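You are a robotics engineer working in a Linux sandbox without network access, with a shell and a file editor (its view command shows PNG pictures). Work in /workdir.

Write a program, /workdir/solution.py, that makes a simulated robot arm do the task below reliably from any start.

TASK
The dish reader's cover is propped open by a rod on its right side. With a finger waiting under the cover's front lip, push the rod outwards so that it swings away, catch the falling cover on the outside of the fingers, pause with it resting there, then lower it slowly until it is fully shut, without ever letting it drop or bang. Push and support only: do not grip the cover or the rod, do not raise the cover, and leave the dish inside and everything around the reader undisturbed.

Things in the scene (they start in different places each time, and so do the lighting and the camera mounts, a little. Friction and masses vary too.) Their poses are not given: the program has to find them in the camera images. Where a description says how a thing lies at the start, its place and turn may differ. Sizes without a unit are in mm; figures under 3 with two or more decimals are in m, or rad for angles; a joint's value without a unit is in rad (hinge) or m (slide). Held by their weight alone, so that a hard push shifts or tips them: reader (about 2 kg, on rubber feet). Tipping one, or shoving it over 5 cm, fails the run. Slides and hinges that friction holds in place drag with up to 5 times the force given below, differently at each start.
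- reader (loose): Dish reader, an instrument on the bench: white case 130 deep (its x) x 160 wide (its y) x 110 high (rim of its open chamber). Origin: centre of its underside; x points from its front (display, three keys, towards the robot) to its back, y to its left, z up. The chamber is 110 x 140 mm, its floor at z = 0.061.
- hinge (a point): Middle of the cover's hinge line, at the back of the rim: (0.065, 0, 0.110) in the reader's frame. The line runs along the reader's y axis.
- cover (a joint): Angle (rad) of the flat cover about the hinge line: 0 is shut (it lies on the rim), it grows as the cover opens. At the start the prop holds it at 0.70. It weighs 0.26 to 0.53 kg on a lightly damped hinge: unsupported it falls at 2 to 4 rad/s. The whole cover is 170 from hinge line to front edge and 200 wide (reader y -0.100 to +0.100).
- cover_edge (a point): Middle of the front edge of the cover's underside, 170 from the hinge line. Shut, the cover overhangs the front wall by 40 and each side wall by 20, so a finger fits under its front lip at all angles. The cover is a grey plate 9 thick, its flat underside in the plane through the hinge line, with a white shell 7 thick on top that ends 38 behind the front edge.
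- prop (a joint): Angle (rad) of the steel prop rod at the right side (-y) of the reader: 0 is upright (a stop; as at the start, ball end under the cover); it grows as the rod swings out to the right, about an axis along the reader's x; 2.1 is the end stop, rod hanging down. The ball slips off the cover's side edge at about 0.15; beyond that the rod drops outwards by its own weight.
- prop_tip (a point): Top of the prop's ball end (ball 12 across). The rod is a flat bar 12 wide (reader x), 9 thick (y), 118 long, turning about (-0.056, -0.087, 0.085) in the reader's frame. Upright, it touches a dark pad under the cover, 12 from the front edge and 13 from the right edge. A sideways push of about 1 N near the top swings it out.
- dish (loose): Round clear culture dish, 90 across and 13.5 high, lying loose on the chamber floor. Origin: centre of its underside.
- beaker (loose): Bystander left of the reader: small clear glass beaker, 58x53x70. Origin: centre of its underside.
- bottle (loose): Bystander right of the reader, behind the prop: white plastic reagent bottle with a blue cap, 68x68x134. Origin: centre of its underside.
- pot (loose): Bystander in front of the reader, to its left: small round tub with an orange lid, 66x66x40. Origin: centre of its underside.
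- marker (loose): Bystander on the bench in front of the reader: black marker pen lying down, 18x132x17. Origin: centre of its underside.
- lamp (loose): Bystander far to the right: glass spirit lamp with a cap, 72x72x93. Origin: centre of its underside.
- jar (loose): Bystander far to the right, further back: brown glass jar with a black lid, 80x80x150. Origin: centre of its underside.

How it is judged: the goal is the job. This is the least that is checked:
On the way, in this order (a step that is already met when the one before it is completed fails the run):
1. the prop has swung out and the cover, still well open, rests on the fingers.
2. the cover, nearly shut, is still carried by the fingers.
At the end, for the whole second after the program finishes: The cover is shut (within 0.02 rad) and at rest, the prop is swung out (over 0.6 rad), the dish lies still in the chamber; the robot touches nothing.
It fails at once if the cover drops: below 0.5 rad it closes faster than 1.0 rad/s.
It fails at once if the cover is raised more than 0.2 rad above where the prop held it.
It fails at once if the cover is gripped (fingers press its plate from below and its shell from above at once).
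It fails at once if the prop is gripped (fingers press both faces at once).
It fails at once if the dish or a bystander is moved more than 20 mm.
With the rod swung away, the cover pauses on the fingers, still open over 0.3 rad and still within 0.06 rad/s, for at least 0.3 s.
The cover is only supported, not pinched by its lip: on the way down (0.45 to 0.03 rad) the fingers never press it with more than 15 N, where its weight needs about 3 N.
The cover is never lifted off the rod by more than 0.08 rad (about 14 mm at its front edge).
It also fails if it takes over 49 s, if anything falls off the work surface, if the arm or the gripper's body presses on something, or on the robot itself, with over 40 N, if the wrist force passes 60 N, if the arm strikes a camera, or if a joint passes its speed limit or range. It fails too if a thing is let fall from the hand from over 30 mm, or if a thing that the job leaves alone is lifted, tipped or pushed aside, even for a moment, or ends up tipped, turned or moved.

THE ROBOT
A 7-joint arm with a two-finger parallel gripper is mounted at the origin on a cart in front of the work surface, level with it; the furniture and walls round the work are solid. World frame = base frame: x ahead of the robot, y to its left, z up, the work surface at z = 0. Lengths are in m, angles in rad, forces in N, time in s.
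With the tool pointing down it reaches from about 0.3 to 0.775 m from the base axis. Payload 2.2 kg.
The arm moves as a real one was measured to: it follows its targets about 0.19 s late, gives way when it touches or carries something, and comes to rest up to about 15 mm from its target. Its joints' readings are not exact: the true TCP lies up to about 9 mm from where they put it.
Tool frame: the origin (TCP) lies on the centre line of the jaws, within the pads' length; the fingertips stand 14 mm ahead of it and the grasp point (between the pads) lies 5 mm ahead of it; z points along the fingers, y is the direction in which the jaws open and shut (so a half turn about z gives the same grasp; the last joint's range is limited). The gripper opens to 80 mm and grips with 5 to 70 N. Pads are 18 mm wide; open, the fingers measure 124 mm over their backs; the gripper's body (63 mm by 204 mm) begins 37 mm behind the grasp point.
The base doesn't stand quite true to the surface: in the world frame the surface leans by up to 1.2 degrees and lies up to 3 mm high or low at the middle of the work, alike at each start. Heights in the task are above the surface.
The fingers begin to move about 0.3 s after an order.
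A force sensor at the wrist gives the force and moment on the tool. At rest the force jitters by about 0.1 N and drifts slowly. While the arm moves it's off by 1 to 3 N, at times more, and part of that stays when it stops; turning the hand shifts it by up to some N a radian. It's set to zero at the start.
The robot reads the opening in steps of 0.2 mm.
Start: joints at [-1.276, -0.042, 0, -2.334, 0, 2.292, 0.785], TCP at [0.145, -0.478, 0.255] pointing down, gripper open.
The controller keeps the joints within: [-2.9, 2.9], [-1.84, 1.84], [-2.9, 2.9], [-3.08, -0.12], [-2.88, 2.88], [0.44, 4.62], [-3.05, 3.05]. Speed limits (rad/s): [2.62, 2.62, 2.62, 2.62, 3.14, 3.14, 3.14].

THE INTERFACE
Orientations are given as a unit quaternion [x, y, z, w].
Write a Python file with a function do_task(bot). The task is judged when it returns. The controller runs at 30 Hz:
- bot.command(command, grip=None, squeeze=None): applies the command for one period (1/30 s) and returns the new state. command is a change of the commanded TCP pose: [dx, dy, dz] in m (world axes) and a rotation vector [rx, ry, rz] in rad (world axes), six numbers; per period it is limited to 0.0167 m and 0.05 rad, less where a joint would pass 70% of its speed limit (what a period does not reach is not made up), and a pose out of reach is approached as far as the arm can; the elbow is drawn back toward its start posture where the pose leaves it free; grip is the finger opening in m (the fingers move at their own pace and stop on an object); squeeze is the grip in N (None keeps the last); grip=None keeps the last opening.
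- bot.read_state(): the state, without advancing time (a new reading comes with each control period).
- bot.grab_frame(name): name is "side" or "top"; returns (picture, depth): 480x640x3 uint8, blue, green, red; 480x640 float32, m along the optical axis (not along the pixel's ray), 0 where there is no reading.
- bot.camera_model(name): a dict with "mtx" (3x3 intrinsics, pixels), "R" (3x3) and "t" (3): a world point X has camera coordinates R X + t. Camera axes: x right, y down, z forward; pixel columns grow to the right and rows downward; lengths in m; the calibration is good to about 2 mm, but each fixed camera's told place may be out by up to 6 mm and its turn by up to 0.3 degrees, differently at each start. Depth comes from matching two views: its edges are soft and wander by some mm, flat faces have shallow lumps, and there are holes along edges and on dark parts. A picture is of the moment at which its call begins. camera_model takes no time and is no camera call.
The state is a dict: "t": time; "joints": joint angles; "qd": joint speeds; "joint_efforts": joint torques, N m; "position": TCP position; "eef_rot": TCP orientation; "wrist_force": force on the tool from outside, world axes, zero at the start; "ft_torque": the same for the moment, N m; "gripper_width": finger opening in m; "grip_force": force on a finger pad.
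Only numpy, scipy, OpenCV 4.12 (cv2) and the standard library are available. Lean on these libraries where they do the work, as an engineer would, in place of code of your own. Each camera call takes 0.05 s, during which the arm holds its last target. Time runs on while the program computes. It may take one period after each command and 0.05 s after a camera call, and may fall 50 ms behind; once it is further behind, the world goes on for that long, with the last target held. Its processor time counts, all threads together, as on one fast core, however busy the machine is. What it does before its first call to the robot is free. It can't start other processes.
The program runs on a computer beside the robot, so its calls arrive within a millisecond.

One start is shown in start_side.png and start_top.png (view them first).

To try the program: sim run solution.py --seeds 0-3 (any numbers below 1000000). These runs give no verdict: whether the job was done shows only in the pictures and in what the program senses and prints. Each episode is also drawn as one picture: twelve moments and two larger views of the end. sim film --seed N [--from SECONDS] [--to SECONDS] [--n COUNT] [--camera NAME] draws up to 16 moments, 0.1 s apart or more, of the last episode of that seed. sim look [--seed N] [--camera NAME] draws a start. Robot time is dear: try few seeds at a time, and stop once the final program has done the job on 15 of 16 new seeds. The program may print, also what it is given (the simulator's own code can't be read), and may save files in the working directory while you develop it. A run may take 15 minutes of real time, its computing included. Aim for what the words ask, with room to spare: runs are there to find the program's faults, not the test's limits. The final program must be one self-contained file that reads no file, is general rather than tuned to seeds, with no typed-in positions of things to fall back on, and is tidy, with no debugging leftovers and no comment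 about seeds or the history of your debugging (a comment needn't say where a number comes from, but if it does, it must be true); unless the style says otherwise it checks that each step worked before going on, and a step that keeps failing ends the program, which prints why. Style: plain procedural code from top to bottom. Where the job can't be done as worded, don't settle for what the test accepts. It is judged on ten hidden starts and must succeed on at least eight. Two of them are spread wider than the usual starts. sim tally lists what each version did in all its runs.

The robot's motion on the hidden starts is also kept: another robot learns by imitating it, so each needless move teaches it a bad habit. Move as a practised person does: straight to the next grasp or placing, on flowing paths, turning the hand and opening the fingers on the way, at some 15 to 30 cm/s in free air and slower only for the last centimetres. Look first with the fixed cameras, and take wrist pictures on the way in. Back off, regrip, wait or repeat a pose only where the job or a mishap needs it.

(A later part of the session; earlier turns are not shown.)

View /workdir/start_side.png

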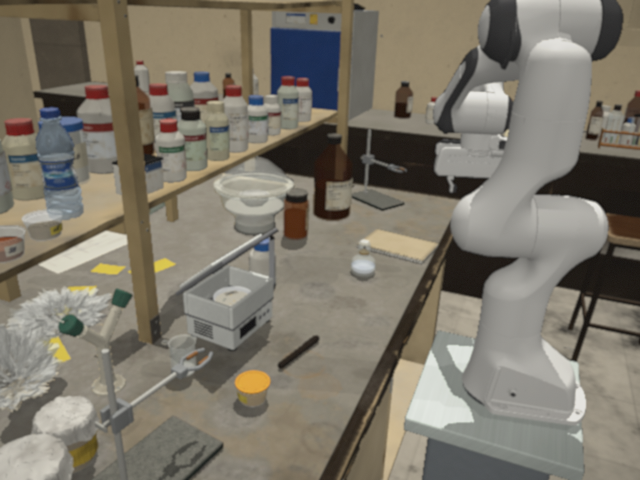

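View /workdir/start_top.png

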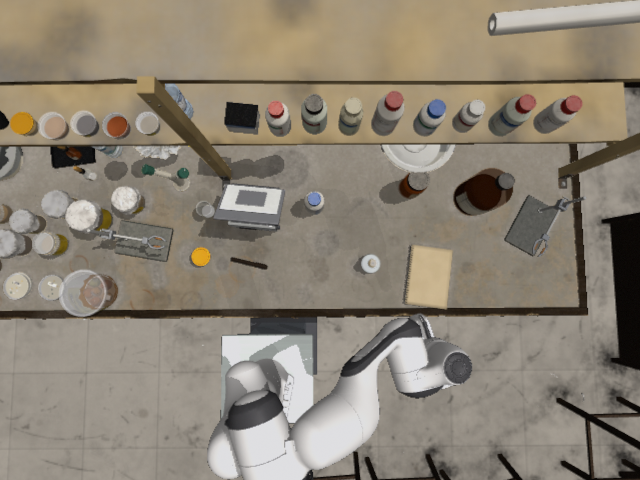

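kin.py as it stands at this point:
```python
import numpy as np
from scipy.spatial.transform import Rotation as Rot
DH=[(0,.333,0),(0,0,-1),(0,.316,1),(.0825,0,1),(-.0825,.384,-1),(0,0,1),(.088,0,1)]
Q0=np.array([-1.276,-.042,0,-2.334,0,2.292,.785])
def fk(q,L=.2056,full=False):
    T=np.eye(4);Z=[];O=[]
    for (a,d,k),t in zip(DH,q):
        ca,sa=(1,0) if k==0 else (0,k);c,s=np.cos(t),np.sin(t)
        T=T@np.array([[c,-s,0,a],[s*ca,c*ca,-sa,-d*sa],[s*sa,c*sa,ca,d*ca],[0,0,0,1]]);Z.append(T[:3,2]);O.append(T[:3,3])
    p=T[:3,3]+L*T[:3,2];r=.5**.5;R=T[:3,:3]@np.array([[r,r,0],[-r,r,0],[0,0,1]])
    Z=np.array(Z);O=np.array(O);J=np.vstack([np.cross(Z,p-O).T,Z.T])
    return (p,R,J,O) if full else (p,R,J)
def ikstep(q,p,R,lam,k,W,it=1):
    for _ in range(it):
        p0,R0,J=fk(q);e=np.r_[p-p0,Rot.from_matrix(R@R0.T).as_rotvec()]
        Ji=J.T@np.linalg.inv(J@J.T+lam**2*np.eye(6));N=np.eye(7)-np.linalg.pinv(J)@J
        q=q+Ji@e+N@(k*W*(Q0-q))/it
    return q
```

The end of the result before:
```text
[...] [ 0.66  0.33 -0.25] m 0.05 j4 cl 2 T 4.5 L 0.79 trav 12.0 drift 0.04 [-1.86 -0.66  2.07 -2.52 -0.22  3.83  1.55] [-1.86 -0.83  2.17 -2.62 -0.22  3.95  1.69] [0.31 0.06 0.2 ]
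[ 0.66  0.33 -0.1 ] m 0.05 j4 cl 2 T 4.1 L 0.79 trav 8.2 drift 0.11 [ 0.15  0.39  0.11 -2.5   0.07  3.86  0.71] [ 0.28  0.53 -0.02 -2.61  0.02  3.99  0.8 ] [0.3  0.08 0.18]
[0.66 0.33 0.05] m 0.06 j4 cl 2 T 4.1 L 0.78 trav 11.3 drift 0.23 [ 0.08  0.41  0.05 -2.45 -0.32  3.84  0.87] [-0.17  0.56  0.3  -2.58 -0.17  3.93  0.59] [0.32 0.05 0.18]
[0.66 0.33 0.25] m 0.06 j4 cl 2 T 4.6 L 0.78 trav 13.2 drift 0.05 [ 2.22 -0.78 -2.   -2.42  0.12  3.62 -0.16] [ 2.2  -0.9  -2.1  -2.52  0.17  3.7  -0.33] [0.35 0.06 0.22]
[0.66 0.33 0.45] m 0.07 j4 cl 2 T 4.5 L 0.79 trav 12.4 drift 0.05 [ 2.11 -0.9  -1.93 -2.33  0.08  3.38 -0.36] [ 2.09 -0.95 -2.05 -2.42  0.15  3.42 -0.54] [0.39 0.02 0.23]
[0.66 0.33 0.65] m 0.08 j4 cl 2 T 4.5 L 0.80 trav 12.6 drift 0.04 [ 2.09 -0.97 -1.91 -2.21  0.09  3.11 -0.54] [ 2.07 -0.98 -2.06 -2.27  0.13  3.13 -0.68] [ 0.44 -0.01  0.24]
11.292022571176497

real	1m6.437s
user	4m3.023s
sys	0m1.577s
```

```bash
cd /workdir; cat > solution.py <<'E'
"""Shut the dish reader's cover: slide the closed fingers under its lip beside the prop, open them
to push the prop out, let the cover rest on them, and lower it along its arc.

Positions of things are kept in the world as the top camera sees it. The hand is measured with
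the same camera, so that the camera's and the arm's errors both cancel.
A pose is six numbers: position and rotation vector. A waypoint is x, y, z, yaw, pitch.
"""
import itertools

import cv2
import numpy as np
from scipy import ndimage
from scipy.interpolate import BSpline, PchipInterpolator
from scipy.optimize import least_squares
from scipy.spatial.transform import Rotation as Rot

X, Y, Z = np.eye(3)

# The reader. Its frame here has the origin in the middle of the hinge line.
PROPPED = 0.70
COVER_LENGTH = 0.170

# The job.
PITCH = 0.62            # the fingers point this far below the horizontal
BESIDE_PROP = -0.058    # reader y of the hand
UNDER_LIP = 0.025       # length of finger under the cover
GAP = 0.004             # from the waiting fingers up to the cover
PUSH_OPENING = 0.070
FINGERTIP = 0.014
FINGER_HALF_WIDTH = 0.009

# The arm.
PERIOD = 1 / 30
LAG = 0.22
LINKS = [(0, 0.333, 0), (0, 0, -1), (0, 0.316, 1), (0.0825, 0, 1),
         (-0.0825, 0.384, -1), (0, 0, 1), (0.088, 0, 1)]    # a, d, quarter turns of twist
TOOL_LENGTH = 0.2056
LOW = np.array([-2.9, -1.84, -2.9, -3.08, -2.88, 0.44, -3.05])
HIGH = np.array([2.9, 1.84, 2.9, -0.12, 2.88, 4.62, 3.05])
POSTURE_PULL = np.array([0, 0.96, 0.75, 0.9, 1.92, 1.77, 0])    # 1/s, toward the start posture
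STICTION = np.array([0.003, 0.013, 0.003, 0.008, 0.011, 0.027, 0.015])    # rad a joint trails by


class Failure(Exception):
    """A step did not work."""


# ---------------------------------------------------------------- seeing

def grid(xs, ys, zs):
    """All combinations of the coordinates (mm), as points in m."""
    return np.stack(np.meshgrid(xs, ys, zs), -1).reshape(-1, 3) / 1000


def edge(points, along, to_dark):
    return np.hstack([points, np.tile(np.r_[along, to_dark], (len(points), 1))])


# A model is a flat face, matched in the depth, and bright-to-dark edges, matched in the picture.
COVER = dict(
    face=grid(np.linspace(-110, -38, 20), np.linspace(-70, 70, 44), 16), normal=Z,
    edges=np.vstack([edge(grid(-132, np.linspace(-80, 80, 30), 9), Y, -X),
                     edge(grid(np.linspace(-120, -25, 14), 90, 12.5), X, Y),
                     edge(grid(np.linspace(-120, -25, 14), -90, 12.5), X, -Y),
                     edge(grid(np.linspace(-95, -45, 8), 45, 16), X, -Y),
                     edge(grid(np.linspace(-95, -45, 8), -45, 16), X, Y)]))
HAND_WINGS = np.r_[np.linspace(-82, -40, 15), np.linspace(40, 82, 15)]
HAND = dict(
    face=grid(15, HAND_WINGS, np.linspace(-84, -60, 8)), normal=X,
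    edges=np.vstack([edge(grid(13, HAND_WINGS, -33), Y, Z),
                     edge(grid(0, 99, np.linspace(-62, -42, 8)), Z, Y),
                     edge(grid(0, -99, np.linspace(-62, -42, 8)), Z, -Y)]))


def take_picture(bot):
    picture, depth = bot.grab_frame("top")
    grey = cv2.cvtColor(picture, cv2.COLOR_BGR2GRAY).astype(np.float32)
    return dict(bot.camera_model("top"), grey=grey, depth=depth)


def project(view, points):
    """Rows and columns of world points."""
    uvw = (points @ view["R"].T + view["t"]) @ view["mtx"].T
    return np.clip(uvw[..., 1] / uvw[..., 2], 0, 479), np.clip(uvw[..., 0] / uvw[..., 2], 0, 639)


def back_project(view, rows, cols):
    """World points seen at whole pixels, NaN where the depth has no reading."""
    depth = view["depth"][rows, cols]
    rays = np.stack([cols, rows, np.ones_like(rows)], -1) @ np.linalg.inv(view["mtx"]).T
    points = (rays * depth[..., None] - view["t"]) @ view["R"]
    points[depth == 0] = np.nan
    return points


def seen_at(view, points):
    """What the camera sees in the directions of the given points."""
    return back_project(view, *np.rint(project(view, points)).astype(int))


def fit_model(view, model, origin, turn, windows, free_yaw):
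    """Move a model onto the picture. Returns its origin, its turn and the share that matches."""
    eye = -view["R"].T @ view["t"]
    for window in windows:
        points, along, to_dark = (turn.apply(part) for part in np.split(model["edges"], 3, axis=1))
        offsets = np.arange(-window, window, 0.0005)
        lines = origin + points[:, None] + offsets[:, None] * to_dark[:, None]
        profiles = ndimage.map_coordinates(view["grey"], project(view, lines), order=1)
        fall = -ndimage.gaussian_filter1d(profiles, 3, order=1)
        crisp = fall.max(1) > 1.0
        across = np.cross(along, origin + points - eye)
        across /= np.linalg.norm(across, axis=1, keepdims=True)
        edge_miss = offsets[fall.argmax(1)] * (across * to_dark).sum(1)

        face, normal = origin + turn.apply(model["face"]), turn.apply(model["normal"])
        face_miss = (seen_at(view, face) - face) @ normal
        close = np.abs(face_miss) < 0.03

        edge_rows = np.c_[across, free_yaw * np.cross(points, across)[:, 2]][crisp]
        face_rows = np.tile(np.r_[normal, 0], (close.sum(), 1))
        rows = np.vstack([edge_rows / 0.001, face_rows / 0.004, np.eye(4)])
        miss = np.r_[edge_miss[crisp] / 0.001, face_miss[close] / 0.004, np.zeros(4)]
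        fit = least_squares(lambda x: rows @ x - miss, np.zeros(4), lambda x: rows,
                            loss="soft_l1", max_nfev=12)
        origin, turn = origin + fit.x[:3], Rot.from_rotvec(fit.x[3] * Z) * turn
    good_edges, good_face = np.split(np.abs(fit.fun[:-4]) < 2, [crisp.sum()])
    return origin, turn, min(good_edges.sum() / len(crisp), good_face.sum() / len(close))


def find_reader(bot):
    """The middle of the hinge line and the reader's turn, from the sloping top of its cover."""
    for _ in range(3):
        view = take_picture(bot)
        points = back_project(view, *np.mgrid[:480:2, :640:2])
        x, y, z = np.moveaxis(points, -1, 0)
        in_reach = (x > 0.28) & (x < 0.8) & (np.abs(y) < 0.45)
        bench = points[in_reach & (np.abs(z) < 0.025)][::3]
        rows = np.c_[bench[:, :2], np.ones(len(bench))]
        plane = least_squares(lambda c: rows @ c - bench[:, 2], np.zeros(3), lambda c: rows,
                              loss="cauchy", f_scale=0.004).x
        lean = Rot.from_rotvec([plane[1], -plane[0], 0])
        height = z - plane[0] * x - plane[1] * y - plane[2]
        labels, _ = ndimage.label(in_reach & (height > 0.135) & (height < 0.24))
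        for label in 1 + np.argsort(-np.bincount(labels.ravel())[1:])[:3]:
            blob = points[labels == label]
            centre = blob.mean(0)
            slope = np.linalg.lstsq(blob[:, :2] - centre[:2], blob[:, 2] - centre[2], rcond=None)[0]
            turn = lean * Rot.from_euler("ZY", [np.arctan2(-slope[1], -slope[0]), PROPPED])
            hinge = centre - turn.apply([-0.106, 0.003, 0.011])
            hinge, turn, match = fit_model(view, COVER, hinge, turn, (0.016, 0.008, 0.005), True)
            if match > 0.6:
                return dict(hinge=hinge, turn=turn * Rot.from_euler("y", -PROPPED))
    raise Failure("no propped-open cover found in the top picture")


def cover_angle(view, reader, expected):
    """The cover's angle, from the depth on the front part of its shell."""
    shell = grid(np.linspace(-114, -80, 10), np.linspace(-65, 65, 40), 16)
    for _ in range(2):
        turn = reader["turn"] * Rot.from_euler("y", expected)
        seen = turn.inv().apply(seen_at(view, reader["hinge"] + turn.apply(shell)) - reader["hinge"])
        expected += np.nanmedian((seen[:, 2] - 0.016) / -seen[:, 0])
    return expected


def measure_hand(bot, arm):
    """Update where the camera sees the hand, compared with the joint readings. Returns the picture."""
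    state = bot.read_state()
    view = take_picture(bot)
    seen, _, match = fit_model(view, HAND, state["position"] + arm["seen_offset"],
                               Rot.from_quat(state["eef_rot"]), (0.018, 0.006), False)
    offset = seen - state["position"]
    if match > 0.6 and np.linalg.norm(offset) < 0.03:
        arm["sightings"].append(offset)
        arm["seen_offset"] = np.mean(arm["sightings"][-2:], axis=0)
    return view


# ---------------------------------------------------------------- planning

def kinematics(joints):
    """TCP positions, rotation matrices and Jacobians for rows of joint angles."""
    count = len(joints)
    position, turn = np.zeros((count, 3)), np.tile(np.eye(3), (count, 1, 1))
    pivots, axes = [], []
    for (a, d, twist), c, s in zip(LINKS, np.cos(joints.T), np.sin(joints.T)):
        flat, one = 1 - abs(twist), np.ones(count)
        position = position + turn @ [a, -d * twist, d * flat]
        turn = turn @ np.stack([c, -s, 0 * one, s * flat, c * flat, -twist * one,
                                s * twist, c * twist, flat * one], 1).reshape(-1, 3, 3)
        pivots.append(position)
        axes.append(turn[:, :, 2])
    position = position + TOOL_LENGTH * axes[-1]
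    pivots, axes = np.stack(pivots, 1), np.stack(axes, 1)
    jacobian = np.concatenate([np.cross(axes, position[:, None] - pivots), axes], 2).swapaxes(1, 2)
    return position, turn @ Rot.from_euler("z", -np.pi / 4).as_matrix(), jacobian


def joint_change(jacobian, twist):
    transposed = jacobian.swapaxes(1, 2)
    return (transposed @ np.linalg.solve(jacobian @ transposed + 3e-4 * np.eye(6), twist[..., None]))[..., 0]


def hand_turn(waypoints):
    yaw, pitch = waypoints[..., 3], waypoints[..., 4]
    return Rot.from_euler("ZYX", np.stack([yaw, pitch - np.pi / 2, np.full_like(yaw, np.pi)], -1))


def support(reader, angle):
    """The waypoint at which the fingers carry the cover at the given angle."""
    lip = COVER_LENGTH * np.array([-np.cos(angle), 0, np.sin(angle)]) + BESIDE_PROP * Y
    below = FINGER_HALF_WIDTH + UNDER_LIP * max(0, np.tan(angle - PITCH))
    tcp = lip + Rot.from_euler("y", PITCH).apply([UNDER_LIP - FINGERTIP, 0, -below])
    yaw, tilt, _ = reader["turn"].as_euler("ZYX")
    return np.r_[reader["hinge"] + reader["turn"].apply(tcp), yaw, PITCH + tilt]


def approach_paths(start, reader, goal):
    """A family of smooth paths that end by sliding under the lip: [step, path, waypoint]."""
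    back, up = np.r_[reader["turn"].apply(-X), 0, 0], np.r_[Z, 0, 0]
    before_lip = goal + 0.04 * back + 0.004 * up
    shapes = itertools.product(
        (0.42, 0.46, 0.51),                                         # distance from the base midway
        ((0.07, 0.02), (0.04, 0.05), (0.01, 0.07), (0.04, 0.09), (0.0, 0.11)),    # back, up near the end
        ((0, 0, 0.7), (0, 0, 1), (0, 0.3, 1), (0.25, 0.65, 1)),     # progress of the yaw
        ((0.1, 0.3, 0.6), (0.2, 0.5, 0.8), (0.3, 0.7, 1), (0.5, 1, 1)))           # progress of the pitch
    controls = []
    for radius, (behind, above), yawing, pitching in shapes:
        last = before_lip + behind * back + above * up
        bearing = np.arctan2(last[1], last[0])
        bearings = np.interp([0.25, 0.65, 1], [0, 1], [np.arctan2(start[1], start[0]), bearing])
        radii = np.array([(radius + np.hypot(*start[:2])) / 2, radius, np.hypot(*last[:2])])
        middle = np.c_[radii * np.cos(bearings), radii * np.sin(bearings),
                       np.interp([0.4, 0.9, 1], [0, 1], [start[2], last[2]]),
                       bearings + np.multiply(yawing, goal[3] - bearing),
                       np.interp(pitching, [0, 1], [start[4], goal[4]])]
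        controls.append(np.vstack([start, middle, before_lip, goal]))
    knots = np.r_[0, 0, 0, np.linspace(0, 1, 4), 1, 1, 1]
    return BSpline(knots, np.stack(controls, 1), 3)(np.linspace(0, 1, 50))


def clearance(reader, positions, turns):
    """Distance from the hand to the propped cover and the rod, for rows of hand poses."""
    outline = np.vstack([grid([-15, 15], np.linspace(-100, 100, 7), -32), grid([-9, 9], [-15, 15], 14)])
    points = (outline @ turns.swapaxes(1, 2) + (positions - reader["hinge"])[:, None]) @ reader["turn"].as_matrix()
    on_cover = points @ Rot.from_euler("y", PROPPED).as_matrix()
    to_cover = on_cover - np.clip(on_cover, [-COVER_LENGTH, -0.1, 0], [0, 0.1, 0.009])
    to_rod = points - np.clip(points, [-0.127, -0.092, -0.03], [-0.115, -0.082, 0.1])
    return np.minimum(np.linalg.norm(to_cover, axis=2), np.linalg.norm(to_rod, axis=2)).min(1)


def plan_approach(state, reader, goal):
    """Times and waypoints of the quickest path that keeps clear of the reader and the joint limits.

    The elbow's posture depends on the path taken, so the controller is simulated along each one.
    """
    heading = Rot.from_quat(state["eef_rot"]).apply(X)
    start = np.r_[state["position"], np.arctan2(heading[1], heading[0]), np.pi / 2]
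    paths = approach_paths(start, reader, goal)
    steps = np.linalg.norm(np.diff(paths[..., :3], axis=0), axis=2)
    to_go = np.cumsum(steps[::-1], axis=0)[::-1]
    durations = steps / np.minimum(0.28, 0.012 + 1.3 * (to_go - steps / 2))
    joints = np.tile(state["joints"], (paths.shape[1], 1))
    travel, cramp, crowding = np.zeros((3, len(joints)))
    for i, waypoints in enumerate(paths[1:]):
        before, turns = joints, hand_turn(waypoints).as_matrix()
        for _ in range(2):
            position, turn, jacobian = kinematics(joints)
            miss = np.c_[waypoints[:, :3] - position,
                         np.cross(turn, turns, axis=1).sum(2) / 2]
            pull = POSTURE_PULL * (state["joints"] - joints) * np.minimum(durations[i], 0.25)[:, None] / 2
            joints = joints + pull + joint_change(jacobian, miss - (jacobian @ pull[..., None])[..., 0])
        moved = np.abs(joints - before)
        durations[i] = np.maximum(durations[i], moved.max(1) / 1.2)
        travel += moved.sum(1)
        cramp = np.maximum(cramp, 0.05 - np.minimum(joints - LOW, HIGH - joints).min(1))
        wanted = np.minimum(0.035, 0.3 * (to_go[i] - steps[i]))
        crowding = np.maximum(crowding, wanted - clearance(reader, waypoints[:, :3], turns))
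    unsettled = np.abs(joints - before).max(1) / durations[-1]
    best = np.argmin(durations.sum(0) + 5 * to_go[0] + 0.3 * travel + 3 * unsettled + 50 * cramp + 500 * crowding)
    if crowding[best] > 0.015 or cramp[best] > 0.2:
        raise Failure("the arm cannot reach under the lip from a clear path")
    return np.r_[0, np.cumsum(durations[:, best])], paths[:, best]


def trajectory(times, waypoints, ease=0.5):
    """A function of time through the waypoints, smoothed to start and stop gently, and its duration."""
    ticks = np.arange(-ease / 2, times[-1] + ease / 2 + PERIOD, PERIOD)
    samples = PchipInterpolator(times, waypoints)(np.clip(ticks, 0, times[-1]))
    samples = ndimage.uniform_filter1d(samples, int(ease / PERIOD) | 1, axis=0, mode="nearest")
    curve, duration = PchipInterpolator(ticks - ticks[0], samples), ticks[-1] - ticks[0]
    return (lambda t: curve(np.clip(t, 0, duration))), duration


# ---------------------------------------------------------------- moving

def difference(position, turn, from_position, from_turn):
    return np.r_[position - from_position, (turn * from_turn.inv()).as_rotvec()]


def servo(bot, arm, now, ahead, grip=None):
    """One period of holding the hand on waypoint `now`, which will be at `ahead` one lag later."""
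    state = bot.read_state()
    offset_step = np.clip(arm["seen_offset"] - arm["offset"], -0.0006, 0.0006)
    arm["offset"] = arm["offset"] + offset_step
    turn_now, turn_ahead = hand_turn(now), hand_turn(ahead)
    error = difference(now[:3] - arm["offset"], turn_now, state["position"], Rot.from_quat(state["eef_rot"]))
    velocity = difference(ahead[:3], turn_ahead, now[:3], turn_now) / LAG

    # Each joint trails its target by its stiction, so the target leads by as much.
    jacobian = kinematics(state["joints"][None])[2]
    joint_speed = joint_change(jacobian, (velocity + 1.5 * error)[None])[0]
    arm["lead"] = np.clip(arm["lead"] + 6 * joint_speed * PERIOD, -STICTION, STICTION)
    limit = np.repeat([0.005, 0.02], 3)
    arm["integral"] = arm["integral"] + 1.5 * np.clip(error, -limit, limit) * PERIOD
    correction = jacobian[0] @ arm["lead"] + arm["integral"] + 0.5 * error

    step = difference(ahead[:3] - arm["offset"] + correction[:3], Rot.from_rotvec(correction[3:]) * turn_ahead,
                      arm["position"], arm["turn"])
    step /= max(1, np.linalg.norm(step[:3]) / 0.013, np.linalg.norm(step[3:]) / 0.04)
    arm["position"], arm["turn"] = arm["position"] + step[:3], Rot.from_rotvec(step[3:]) * arm["turn"]
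    arm["error"] = np.linalg.norm(error[:3])
    return bot.command(step, grip=grip)


def follow(bot, arm, path, start, stop, grip=None):
    """Follow a trajectory from one of its times to another."""
    for t in np.arange(start, stop, PERIOD):
        state = servo(bot, arm, path(t), path(t + LAG), grip)
        if np.linalg.norm(state["wrist_force"]) > 12:
            raise Failure("the hand has run into something")


def rest(bot, seconds, grip=None):
    """Keep the arm's target for a while. Returns the mean upward force on the hand."""
    states = [bot.command(np.zeros(6), grip=grip) for _ in range(round(seconds / PERIOD))]
    return np.mean([state["wrist_force"][2] for state in states[-8:]])


# ---------------------------------------------------------------- the job

def reach_under_lip(bot, arm, reader, waiting):
    path, duration = trajectory(*plan_approach(bot.read_state(), reader, waiting))
    ticks = np.arange(0, duration, PERIOD)
    distances = np.linalg.norm(path(ticks)[:, :3] - waiting[:3], axis=1)
    t = -LAG
    for distance in (0.11, 0.065, 0.04):
        look = ticks[np.argmax(distances < distance)]
        follow(bot, arm, path, t, look, grip=0.0)
        measure_hand(bot, arm)
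        t = look + 0.05
    if not arm["sightings"]:
        raise Failure("the top camera does not find the hand")
    follow(bot, arm, path, t, duration)


def shut_cover(bot):
    reader = find_reader(bot)
    state = bot.read_state()
    arm = dict(position=state["position"], turn=Rot.from_quat(state["eef_rot"]), lead=np.zeros(7),
               integral=np.zeros(6), offset=np.zeros(3), seen_offset=np.zeros(3), sightings=[])
    caught = PROPPED - GAP / (COVER_LENGTH - UNDER_LIP)
    waiting = support(reader, caught)
    reach_under_lip(bot, arm, reader, waiting)

    f0 = rest(bot, 0.4)
    view = measure_hand(bot, arm)
    print("wait", arm["error"], np.round(np.array(arm["sightings"]) * 1e3, 1).tolist(), cover_angle(view, reader, PROPPED))
    f1 = rest(bot, 1.7, PUSH_OPENING)
    print("load", f1 - f0, "caught", caught, cover_angle(measure_hand(bot, arm), reader, caught))
    bot.grab_frame("side")

    angles = np.linspace(caught, -0.04, 40)
    speeds = np.clip(0.07 + 1.2 * (angles[1:] - 0.03), 0.07, 0.25)
    times = np.r_[0, np.cumsum(-np.diff(angles) / speeds)]
    waypoints = [support(reader, angle) for angle in angles]
    out = waypoints[-1] + np.r_[reader["turn"].apply([-0.04, 0, 0.012]), 0, 0]
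    path, duration = trajectory(np.r_[times, times[-1] + 0.6], np.array(waypoints + [out]))
    t = -LAG
    for a in (0.55, 0.3, 0.1, 0.03, -0.035):
        look = np.interp(-a, -angles, times) + 0.25
        follow(bot, arm, path, t, look)
        print(a, cover_angle(take_picture(bot), reader, max(a, 0)))
        t = look + 0.05
    follow(bot, arm, path, t, duration)
    print("end", cover_angle(measure_hand(bot, arm), reader, 0), np.round(np.array(arm["sightings"]) * 1e3, 1).tolist())


def do_task(bot):
    try:
        shut_cover(bot)
    except Failure as failure:
        print("Stopped:", failure)
E
cat > tplan.py <<'E'
import solution as S, numpy as np, itertools, time
from kin import *
from multiprocessing import Pool
np.set_printoptions(precision=2,suppress=True,linewidth=200)
W=np.array([0,.032,.025,.03,.064,.059,0]);VM=np.array([2.62]*4+[3.14]*3)*.7/30
class Mock:
    def __init__(s,ds=1.,bias=0):
        s.q=Q0.copy();s.qc=Q0.copy();s.H=[Q0.copy()]*20;s.t=0;s.d=np.array([.004,.015,.004,.008,.012,.031,.017])*ds;s.log=[];s.clip=0
        s.b=np.array([0,-.004,0,.003,0,0,0]);s.tau=np.array([.1,.14,.11,.15,.11,.11,.11])
    def read_state(s):
        p,R,_=fk(s.q);return dict(t=s.t,joints=s.q.copy(),position=p,eef_rot=Rot.from_matrix(R).as_quat(),wrist_force=np.zeros(3))
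    def adv(s,n):
        for _ in range(n):
            s.H.append(s.qc);e=s.H[-7]-s.q-s.b;s.q=s.q+np.sign(e)*np.maximum(abs(e)-s.d,0)/s.tau/60;s.t+=1/60
    def command(s,c,grip=None):
        p,R,_=fk(s.qc);qn=ikstep(s.qc,p+c[:3],Rot.from_rotvec(c[3:]).as_matrix()@R,.018,1,W,3);d=np.clip(qn,S.LOW,S.HIGH)-s.qc
        k=(abs(d)/VM).max();s.clip+=k>1;s.qc=s.qc+d/max(1,k);s.adv(2);st=s.read_state();s.log.append(st);return st
def job(c,ds=1.):
    r,az,rel=c;T=Rot.from_euler("z",az+rel);reader=dict(hinge=r*np.array([np.cos(az),np.sin(az),0])+T.apply([.065,0,.11]),turn=T)
    bot=Mock(ds);E=[]
    S.find_reader=lambda b:reader
    def mh(b,arm): b.adv(3);arm["seen_offset"]=np.array([-.005,.005,.004]);arm["sightings"].append(arm["seen_offset"])
    S.measure_hand=mh;S.take_picture=lambda b:b.adv(3);S.cover_angle=lambda *a:0;S.print=lambda *a:0;bot.grab_frame=lambda n:0
    def sv(b,arm,now,ahead,grip=None):
        E.append(np.r_[b.t,T.inv().apply(b.read_state()["position"]+arm["seen_offset"]-now[:3])*1e3,np.linalg.norm(now[:3]-w[:3]),b.q]);return servo(b,arm,now,ahead,grip)
    S.servo=sv;w=S.support(reader,.672)
    try: S.shut_cover(bot)
    except S.Failure as f: return "%s %s"%(c,f)
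    E=np.array(E);i=np.argmax(np.diff(E[:,0])>1);A=E[:i+1];B=E[i+1:-25];Q=E[:,5:];M=np.minimum(Q-S.LOW,S.HIGH-Q).min(0)
    return "%s T %.1f clip %d m %.2f j%d trav %.1f emax %.0f near %s end %s low %s q %s"%(c,A[-1,0],bot.clip,M.min(),M.argmin()+1,abs(np.diff(Q,axis=0)).sum(),abs(A[:,1:4]).max(),abs(A[A[:,4]<.025,1:4]).max(0).round(1),A[-1,1:4].round(1),abs(B[:,1:4]).max(0).round(1),A[-1,5:])
servo=S.servo
if __name__=="__main__":
    T=Rot.from_euler("z",0);reader=dict(hinge=np.array([.65,0,.11]),turn=T);t=time.process_time();S.plan_approach(Mock().read_state(),reader,S.support(reader,.67));print(time.process_time()-t)
    print("\n".join(Pool(4).map(job,list(itertools.product((.49,.53,.59,.66),(-.3,.3),(-.7,-.45,-.25,-.1,.05,.25,.45,.65))))))
E
time OMP_NUM_THREADS=1 python3 tplan.py
```

```text
0.08750850400000001
(0.49, -0.3, -0.7) T 4.4 clip 0 m 0.02 j4 trav 9.4 emax 8 near [1.6 2.7 1.5] end [-0.9  0.4 -0.7] low [0.8 1.9 1.3] q [-1.48 -0.92  1.56 -3.   -0.12  3.39  2.17]
(0.49, -0.3, -0.45) T 4.4 clip 1 m 0.01 j4 trav 10.1 emax 29 near [14.4 16.  26.1] end [ 8.8  8.7 18.3] low [ 9.6 11.4 18.4] q [-1.72 -0.68  1.6  -3.02  0.03  3.77  1.66]
(0.49, -0.3, -0.25) T 4.4 clip 1 m 0.01 j4 trav 9.8 emax 33 near [17.5  9.7 29.2] end [11.4  5.7 21. ] low [11.   5.2 20.6] q [-0.47  0.1   0.24 -2.98  0.34  4.07  0.74]
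(0.49, -0.3, -0.1) T 4.3 clip 1 m 0.01 j4 trav 8.4 emax 24 near [11.7  2.1 19.2] end [ 4.7  1.3 10.4] low [4.5 1.9 9.7] q [-0.34  0.13 -0.12 -2.98 -0.07  4.07  0.81]
(0.49, -0.3, 0.05) T 5.4 clip 0 m 0.01 j4 trav 13.0 emax 31 near [18.4 24.7 28.1] end [  9.  -21.8  23.8] low [ 9.9 23.1 24. ] q [ 1.16 -0.55 -1.74 -2.94  0.04  3.96  0.13]
(0.49, -0.3, 0.25) T 4.3 clip 4 m 0.07 j4 trav 11.1 emax 8 near [2.1 0.9 0.5] end [-0.3 -0.9  0.4] low [0.7 2.3 1. ] q [ 1.06 -0.75 -1.73 -2.92  0.03  3.75 -0.2 ]
(0.49, -0.3, 0.45) T 4.3 clip 1 m 0.26 j4 trav 10.6 emax 8 near [1.4 0.8 0.4] end [ 0.1 -0.1 -0.2] low [2.1 3.5 0.8] q [-0.32 -0.06 -0.25 -2.64  1.94  2.54 -1.7 ]
(0.49, -0.3, 0.65) T 4.2 clip 1 m 0.40 j4 trav 9.2 emax 7 near [0.9 1.3 0.3] end [0.9 0.5 0.1] low [3.1 3.3 1.4] q [-0.48  0.01 -0.16 -2.56  1.66  2.39 -1.63]
(0.49, 0.3, -0.7) T 5.2 clip 0 m 0.01 j4 trav 10.0 emax 7 near [1.6 2.7 1.4] end [-1.1  0.6 -1. ] low [0.8 1.9 1.4] q [-0.88 -0.91  1.56 -3.01 -0.11  3.4   2.16]
(0.49, 0.3, -0.45) T 5.1 clip 0 m 0.01 j4 trav 10.8 emax 40 near [15.5 20.  36.2] end [ 9.  14.9 29.4] low [ 9.7 15.6 30.3] q [-1.06 -0.68  1.55 -3.03  0.05  3.75  1.63]
(0.49, 0.3, -0.25) T 5.2 clip 0 m 0.01 j4 trav 10.2 emax 43 near [22.9  5.9 38.5] end [15.7  2.5 29.9] low [16.2  2.1 30.2] q [ 0.11  0.08  0.23 -2.98  0.31  4.06  0.73]
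(0.49, 0.3, -0.1) T 5.0 clip 1 m 0.01 j4 trav 9.5 emax 38 near [19.3  4.3 33.7] end [13.2 -1.3 25.9] low [12.6  2.3 25.2] q [ 0.26  0.09 -0.14 -2.98 -0.09  4.05  0.8 ]
(0.49, 0.3, 0.05) T 5.1 clip 0 m 0.01 j4 trav 10.4 emax 8 near [1.  0.8 1.7] end [ 0.8 -0.3  0.1] low [2.9 1.7 2.4] q [-0.09  0.19  0.03 -2.94 -0.4   4.08  0.78]
(0.49, 0.3, 0.25) T 5.1 clip 0 m 0.06 j4 trav 12.1 emax 11 near [0.9 1.6 2. ] end [ 0.5 -0.2 -0.1] low [4.4 6.1 3.8] q [-0.52  0.25  0.28 -2.82 -0.81  3.99  0.8 ]
(0.49, 0.3, 0.45) T 4.9 clip 0 m 0.25 j4 trav 10.8 emax 9 near [1.3 1.2 0.4] end [ 0.  -0.1 -0.2] low [2.  3.3 0.8] q [ 0.2  -0.07 -0.18 -2.65  1.93  2.53 -1.7 ]
(0.49, 0.3, 0.65) T 4.8 clip 0 m 0.32 j4 trav 10.1 emax 9 near [1.  0.8 0.4] end [1.  0.5 0.2] low [3.1 3.3 1.4] q [ 0.1   0.   -0.15 -2.57  1.65  2.38 -1.63]
(0.53, -0.3, -0.7) T 4.4 clip 0 m 0.09 j4 trav 8.5 emax 10 near [1.3 1.1 1.2] end [-0.5  0.7  0. ] low [1.3 1.7 1.5] q [-1.63 -0.91  1.63 -2.88 -0.1   3.39  2.13]
(0.53, -0.3, -0.45) T 4.4 clip 2 m 0.06 j4 trav 9.8 emax 9 near [1.8 2.4 1.8] end [-0.4  0.9  0.1] low [0.6 1.4 0.8] q [-1.91 -0.72  1.75 -2.92 -0.02  3.79  1.71]
(0.53, -0.3, -0.25) T 4.4 clip 1 m 0.07 j4 trav 9.8 emax 10 near [3.1 2.2 2.4] end [-0.  -0.8  0.2] low [2.2 1.1 3. ] q [-0.42  0.22  0.17 -2.88  0.34  4.07  0.72]
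(0.53, -0.3, -0.1) T 4.2 clip 0 m 0.07 j4 trav 7.6 emax 8 near [3.3 1.8 2.5] end [-0.1  0.  -0.3] low [0.9 0.8 0.8] q [-0.35  0.22 -0.08 -2.87 -0.05  4.04  0.82]
(0.53, -0.3, 0.05) T 4.3 clip 0 m 0.05 j4 trav 8.6 emax 10 near [2.2 2.  2.1] end [ 0.3  0.2 -0.3] low [2.4 1.5 2.8] q [-0.69  0.24  0.09 -2.82 -0.35  4.01  0.79]
(0.53, -0.3, 0.25) T 4.5 clip 0 m 0.07 j4 trav 10.9 emax 8 near [1.  3.4 1.5] end [ 0.9 -0.5  0.4] low [4.  6.2 3.3] q [-1.18  0.32  0.43 -2.71 -0.73  3.9   0.78]
(0.53, -0.3, 0.45) T 4.3 clip 0 m 0.36 j4 trav 9.6 emax 9 near [0.9 0.7 0.4] end [0.8 0.3 0.1] low [2.4 3.8 0.7] q [-0.41  0.03 -0.13 -2.52  1.94  2.55 -1.67]
(0.53, -0.3, 0.65) T 4.2 clip 0 m 0.50 j4 trav 8.6 emax 8 near [1.8 1.3 0.4] end [ 0.7  0.1 -0.1] low [3.1 3.8 1.3] q [-0.6   0.1  -0.   -2.44  1.66  2.41 -1.6 ]
(0.53, 0.3, -0.7) T 5.2 clip 0 m 0.07 j4 trav 9.1 emax 8 near [1.  1.  1.9] end [-0.5  1.   0. ] low [1.  1.7 1.3] q [-1.03 -0.91  1.63 -2.89 -0.1   3.4   2.12]
(0.53, 0.3, -0.45) T 5.2 clip 2 m 0.05 j4 trav 10.5 emax 10 near [1.6 3.  1.9] end [-0.4  1.  -0.1] low [0.7 1.3 1.1] q [-1.32 -0.71  1.75 -2.93 -0.01  3.8   1.7 ]
(0.53, 0.3, -0.25) T 5.1 clip 0 m 0.05 j4 trav 9.7 emax 8 near [3.1 2.4 2.5] end [ 0.1 -0.7  0.5] low [1.8 1.  1.9] q [ 0.21  0.21  0.13 -2.89  0.32  4.07  0.74]
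(0.53, 0.3, -0.1) T 5.1 clip 1 m 0.06 j4 trav 8.9 emax 8 near [2.6 1.9 2.3] end [-0.1 -0.5 -0.6] low [0.9 0.6 0.8] q [ 0.24  0.22 -0.09 -2.88 -0.06  4.05  0.82]
(0.53, 0.3, 0.05) T 5.1 clip 0 m 0.07 j4 trav 9.1 emax 9 near [1.7 1.5 1.8] end [ 0.4  0.2 -0.2] low [2.2 1.4 2.6] q [-0.15  0.24  0.14 -2.83 -0.36  4.01  0.78]
(0.53, 0.3, 0.25) T 4.9 clip 0 m 0.04 j4 trav 12.3 emax 10 near [1.  1.4 2.4] end [ 1.  -0.7  0.4] low [3.9 5.9 3.3] q [-0.54  0.31  0.36 -2.71 -0.76  3.92  0.81]
(0.53, 0.3, 0.45) T 4.9 clip 0 m 0.34 j4 trav 10.0 emax 9 near [1.2 1.1 0.3] end [0.8 0.4 0.2] low [2.  3.2 0.7] q [ 0.13  0.03 -0.08 -2.53  1.93  2.54 -1.67]
(0.53, 0.3, 0.65) T 4.9 clip 0 m 0.45 j4 trav 8.9 emax 9 near [2.3 1.8 0.4] end [1.1 0.6 0.1] low [3.1 3.  1.2] q [-0.09  0.1   0.08 -2.45  1.65  2.41 -1.6 ]
(0.59, -0.3, -0.7) T 4.4 clip 0 m 0.15 j4 trav 8.4 emax 8 near [0.7 1.  1.2] end [-0.6  1.  -0.2] low [1.  1.5 1.1] q [-1.83 -0.9   1.72 -2.7  -0.12  3.36  2.1 ]
(0.59, -0.3, -0.45) T 4.3 clip 1 m 0.10 j4 trav 9.1 emax 10 near [1.9 1.1 0.3] end [-0.1  1.1  0.3] low [0.7 1.4 0.8] q [-2.07 -0.75  1.83 -2.74 -0.07  3.71  1.74]
(0.59, -0.3, -0.25) T 4.2 clip 0 m 0.06 j4 trav 8.1 emax 10 near [2.  4.8 2.2] end [ 0.4 -0.3 -0.3] low [2.6 1.7 2.7] q [-0.16  0.29 -0.1  -2.7   0.32  3.94  0.76]
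(0.59, -0.3, -0.1) T 4.2 clip 0 m 0.15 j4 trav 6.1 emax 11 near [2.4 2.1 2.2] end [ 0.3 -0.2 -0.3] low [1.  0.6 1.4] q [-0.42  0.29  0.01 -2.7  -0.    3.94  0.78]
(0.59, -0.3, 0.05) T 4.3 clip 0 m 0.11 j4 trav 7.7 emax 10 near [1.3 2.9 1. ] end [ 0.5  0.3 -0.2] low [2.2 2.  2.8] q [-0.74  0.32  0.2  -2.65 -0.3   3.91  0.77]
(0.59, -0.3, 0.25) T 4.6 clip 1 m 0.39 j4 trav 10.1 emax 10 near [1.  1.8 0.1] end [ 0.5  0.1 -0. ] low [2.1 2.4 1.1] q [-0.25  0.13 -0.19 -2.37  2.26  2.71 -1.74]
(0.59, -0.3, 0.45) T 4.3 clip 1 m 0.51 j4 trav 8.6 emax 8 near [1.4 0.8 0.5] end [1.4 0.8 0.4] low [2.7 4.1 0.6] q [-0.51  0.17  0.01 -2.34  1.92  2.58 -1.61]
(0.59, -0.3, 0.65) T 4.2 clip 0 m 0.58 j4 trav 8.1 emax 8 near [2.7 2.1 0.5] end [ 0.9  0.  -0. ] low [3.2 3.5 1.4] q [-0.79  0.24  0.23 -2.26  1.62  2.48 -1.53]
(0.59, 0.3, -0.7) T 5.2 clip 0 m 0.09 j4 trav 8.7 emax 7 near [1.  1.2 1.2] end [-0.5  1.2  0. ] low [0.6 1.6 1. ] q [-1.23 -0.9   1.72 -2.71 -0.1   3.37  2.09]
(0.59, 0.3, -0.45) T 5.2 clip 0 m 0.07 j4 trav 8.9 emax 7 near [0.7 1.3 0.5] end [0.1 1.3 0.3] low [0.7 1.6 0.8] q [-1.48 -0.74  1.83 -2.74 -0.07  3.72  1.73]
(0.59, 0.3, -0.25) T 5.1 clip 0 m 0.06 j4 trav 9.6 emax 7 near [1.6 3.3 2. ] end [ 0.6 -0.4 -0.3] low [3.3 1.7 3.5] q [ 0.36  0.29 -0.02 -2.71  0.32  3.95  0.74]
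(0.59, 0.3, -0.1) T 5.0 clip 0 m 0.08 j4 trav 7.3 emax 6 near [1.7 1.4 2.1] end [ 0.5 -0.3 -0.1] low [0.9 0.7 1.4] q [ 0.17  0.29  0.02 -2.7  -0.01  3.95  0.78]
(0.59, 0.3, 0.05) T 5.0 clip 0 m 0.06 j4 trav 8.6 emax 8 near [0.7 1.4 0.8] end [0.7 0.2 0. ] low [2.2 2.1 2.7] q [-0.19  0.32  0.25 -2.66 -0.3   3.91  0.76]
(0.59, 0.3, 0.25) T 5.1 clip 0 m 0.08 j4 trav 11.4 emax 12 near [1.9 3.  1.7] end [ 1.9 -2.   1.7] low [2.3 4.5 1.7] q [-0.72  0.44  0.65 -2.56 -0.62  3.76  0.67]
(0.59, 0.3, 0.45) T 5.1 clip 0 m 0.44 j4 trav 9.2 emax 10 near [2.1 1.8 0.4] end [1.4 0.9 0.2] low [2.2 1.6 0.7] q [ 0.02  0.17  0.07 -2.34  1.91  2.59 -1.61]
(0.59, 0.3, 0.65) T 5.0 clip 0 m 0.51 j4 trav 8.5 emax 8 near [2.  1.5 0.4] end [ 0.7 -0.1  0. ] low [3.3 3.9 1.4] q [-0.26  0.24  0.3  -2.27  1.6   2.49 -1.53]
(0.66, -0.3, -0.7) T 4.5 clip 0 m 0.20 j4 trav 8.6 emax 8 near [0.6 1.4 1.5] end [-0.6  1.4  0.1] low [1.  1.6 0.9] q [-2.04 -0.91  1.82 -2.47 -0.14  3.3   2.09]
(0.66, -0.3, -0.45) T 4.5 clip 0 m 0.25 j4 trav 9.0 emax 9 near [0.9 1.7 0.5] end [-0.   1.7  0.5] low [0.7 2.1 0.9] q [-2.25 -0.78  1.94 -2.51 -0.12  3.62  1.77]
(0.66, -0.3, -0.25) T 4.3 clip 0 m 0.25 j4 trav 8.0 emax 11 near [1.4 5.3 2.1] end [ 0.7 -0.6  0. ] low [3.9 2.4 4.2] q [-0.09  0.4  -0.18 -2.48  0.33  3.82  0.76]
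(0.66, -0.3, -0.1) T 4.3 clip 0 m 0.40 j4 trav 5.5 emax 7 near [1.8 0.9 2.2] end [0.5 0.3 0.5] low [1.1 0.5 1.5] q [-0.45  0.4   0.07 -2.47  0.05  3.83  0.74]
(0.66, -0.3, 0.05) T 4.4 clip 0 m 0.29 j4 trav 7.0 emax 9 near [0.6 1.8 1.1] end [ 0.6  0.2 -0.1] low [2.  1.6 2.7] q [-0.74  0.43  0.26 -2.43 -0.24  3.79  0.74]
(0.66, -0.3, 0.25) T 4.6 clip 0 m 0.46 j5 trav 10.0 emax 9 near [1.1 1.8 0.5] end [-0.2 -1.  -0.5] low [2.  3.7 1.9] q [-0.22  0.3  -0.2  -2.15  2.19  2.75 -1.61]
(0.66, -0.3, 0.45) T 4.3 clip 0 m 0.59 j4 trav 8.1 emax 6 near [2.7 2.7 0.6] end [1.4 0.5 0.1] low [1.9 2.3 2.1] q [-0.69  0.34  0.24 -2.11  1.83  2.69 -1.53]
(0.66, -0.3, 0.65) T 4.3 clip 0 m 0.62 j4 trav 11.6 emax 7 near [4.8 4.  0.7] end [ 0.4 -0.5 -0.2] low [3.3 5.6 5.8] q [-1.04  0.45  0.58 -2.04  1.42  2.65 -1.4 ]
(0.66, 0.3, -0.7) T 5.4 clip 0 m 0.21 j4 trav 8.4 emax 7 near [0.5 1.3 1.9] end [-0.3  1.3  0.3] low [0.7 1.6 0.9] q [-1.44 -0.9   1.82 -2.48 -0.13  3.31  2.08]
(0.66, 0.3, -0.45) T 5.3 clip 0 m 0.10 j4 trav 9.0 emax 6 near [0.2 1.7 1. ] end [0.2 1.7 0.5] low [0.6 2.1 1.2] q [-1.66 -0.78  1.94 -2.52 -0.12  3.63  1.76]
(0.66, 0.3, -0.25) T 5.3 clip 0 m 0.20 j4 trav 8.9 emax 9 near [1.  4.7 1.5] end [ 0.8 -0.6  0.2] low [3.7 2.2 4. ] q [ 0.5   0.39 -0.17 -2.49  0.31  3.82  0.77]
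(0.66, 0.3, -0.1) T 5.2 clip 0 m 0.33 j4 trav 6.9 emax 6 near [1.1 1.  2. ] end [0.7 0.3 0.6] low [1.1 0.7 1.5] q [ 0.11  0.4   0.11 -2.48  0.05  3.83  0.72]
(0.66, 0.3, 0.05) T 5.2 clip 0 m 0.10 j4 trav 8.2 emax 8 near [0.8 1.6 0.6] end [ 0.8 -0.2 -0. ] low [1.9 1.4 2.6] q [-0.19  0.43  0.3  -2.44 -0.23  3.79  0.72]
(0.66, 0.3, 0.25) T 5.4 clip 0 m 0.40 j4 trav 11.1 emax 7 near [1.  1.5 0.4] end [-0.1 -0.9 -0.4] low [1.9 3.8 1.9] q [ 0.38  0.29 -0.2  -2.16  2.19  2.74 -1.61]
(0.66, 0.3, 0.45) T 5.2 clip 0 m 0.50 j4 trav 9.0 emax 7 near [2.  1.8 0.3] end [1.2 0.3 0.1] low [1.9 2.8 3.2] q [-0.13  0.34  0.28 -2.11  1.82  2.69 -1.53]
(0.66, 0.3, 0.65) T 5.2 clip 0 m 0.53 j4 trav 12.2 emax 9 near [3.6 2.9 0.8] end [ 0.6 -0.4  0.2] low [3.1 6.3 5.5] q [-0.53  0.47  0.66 -2.05  1.39  2.68 -1.4 ]

real	0m7.814s
user	0m29.000s
sys	0m0.099s
```

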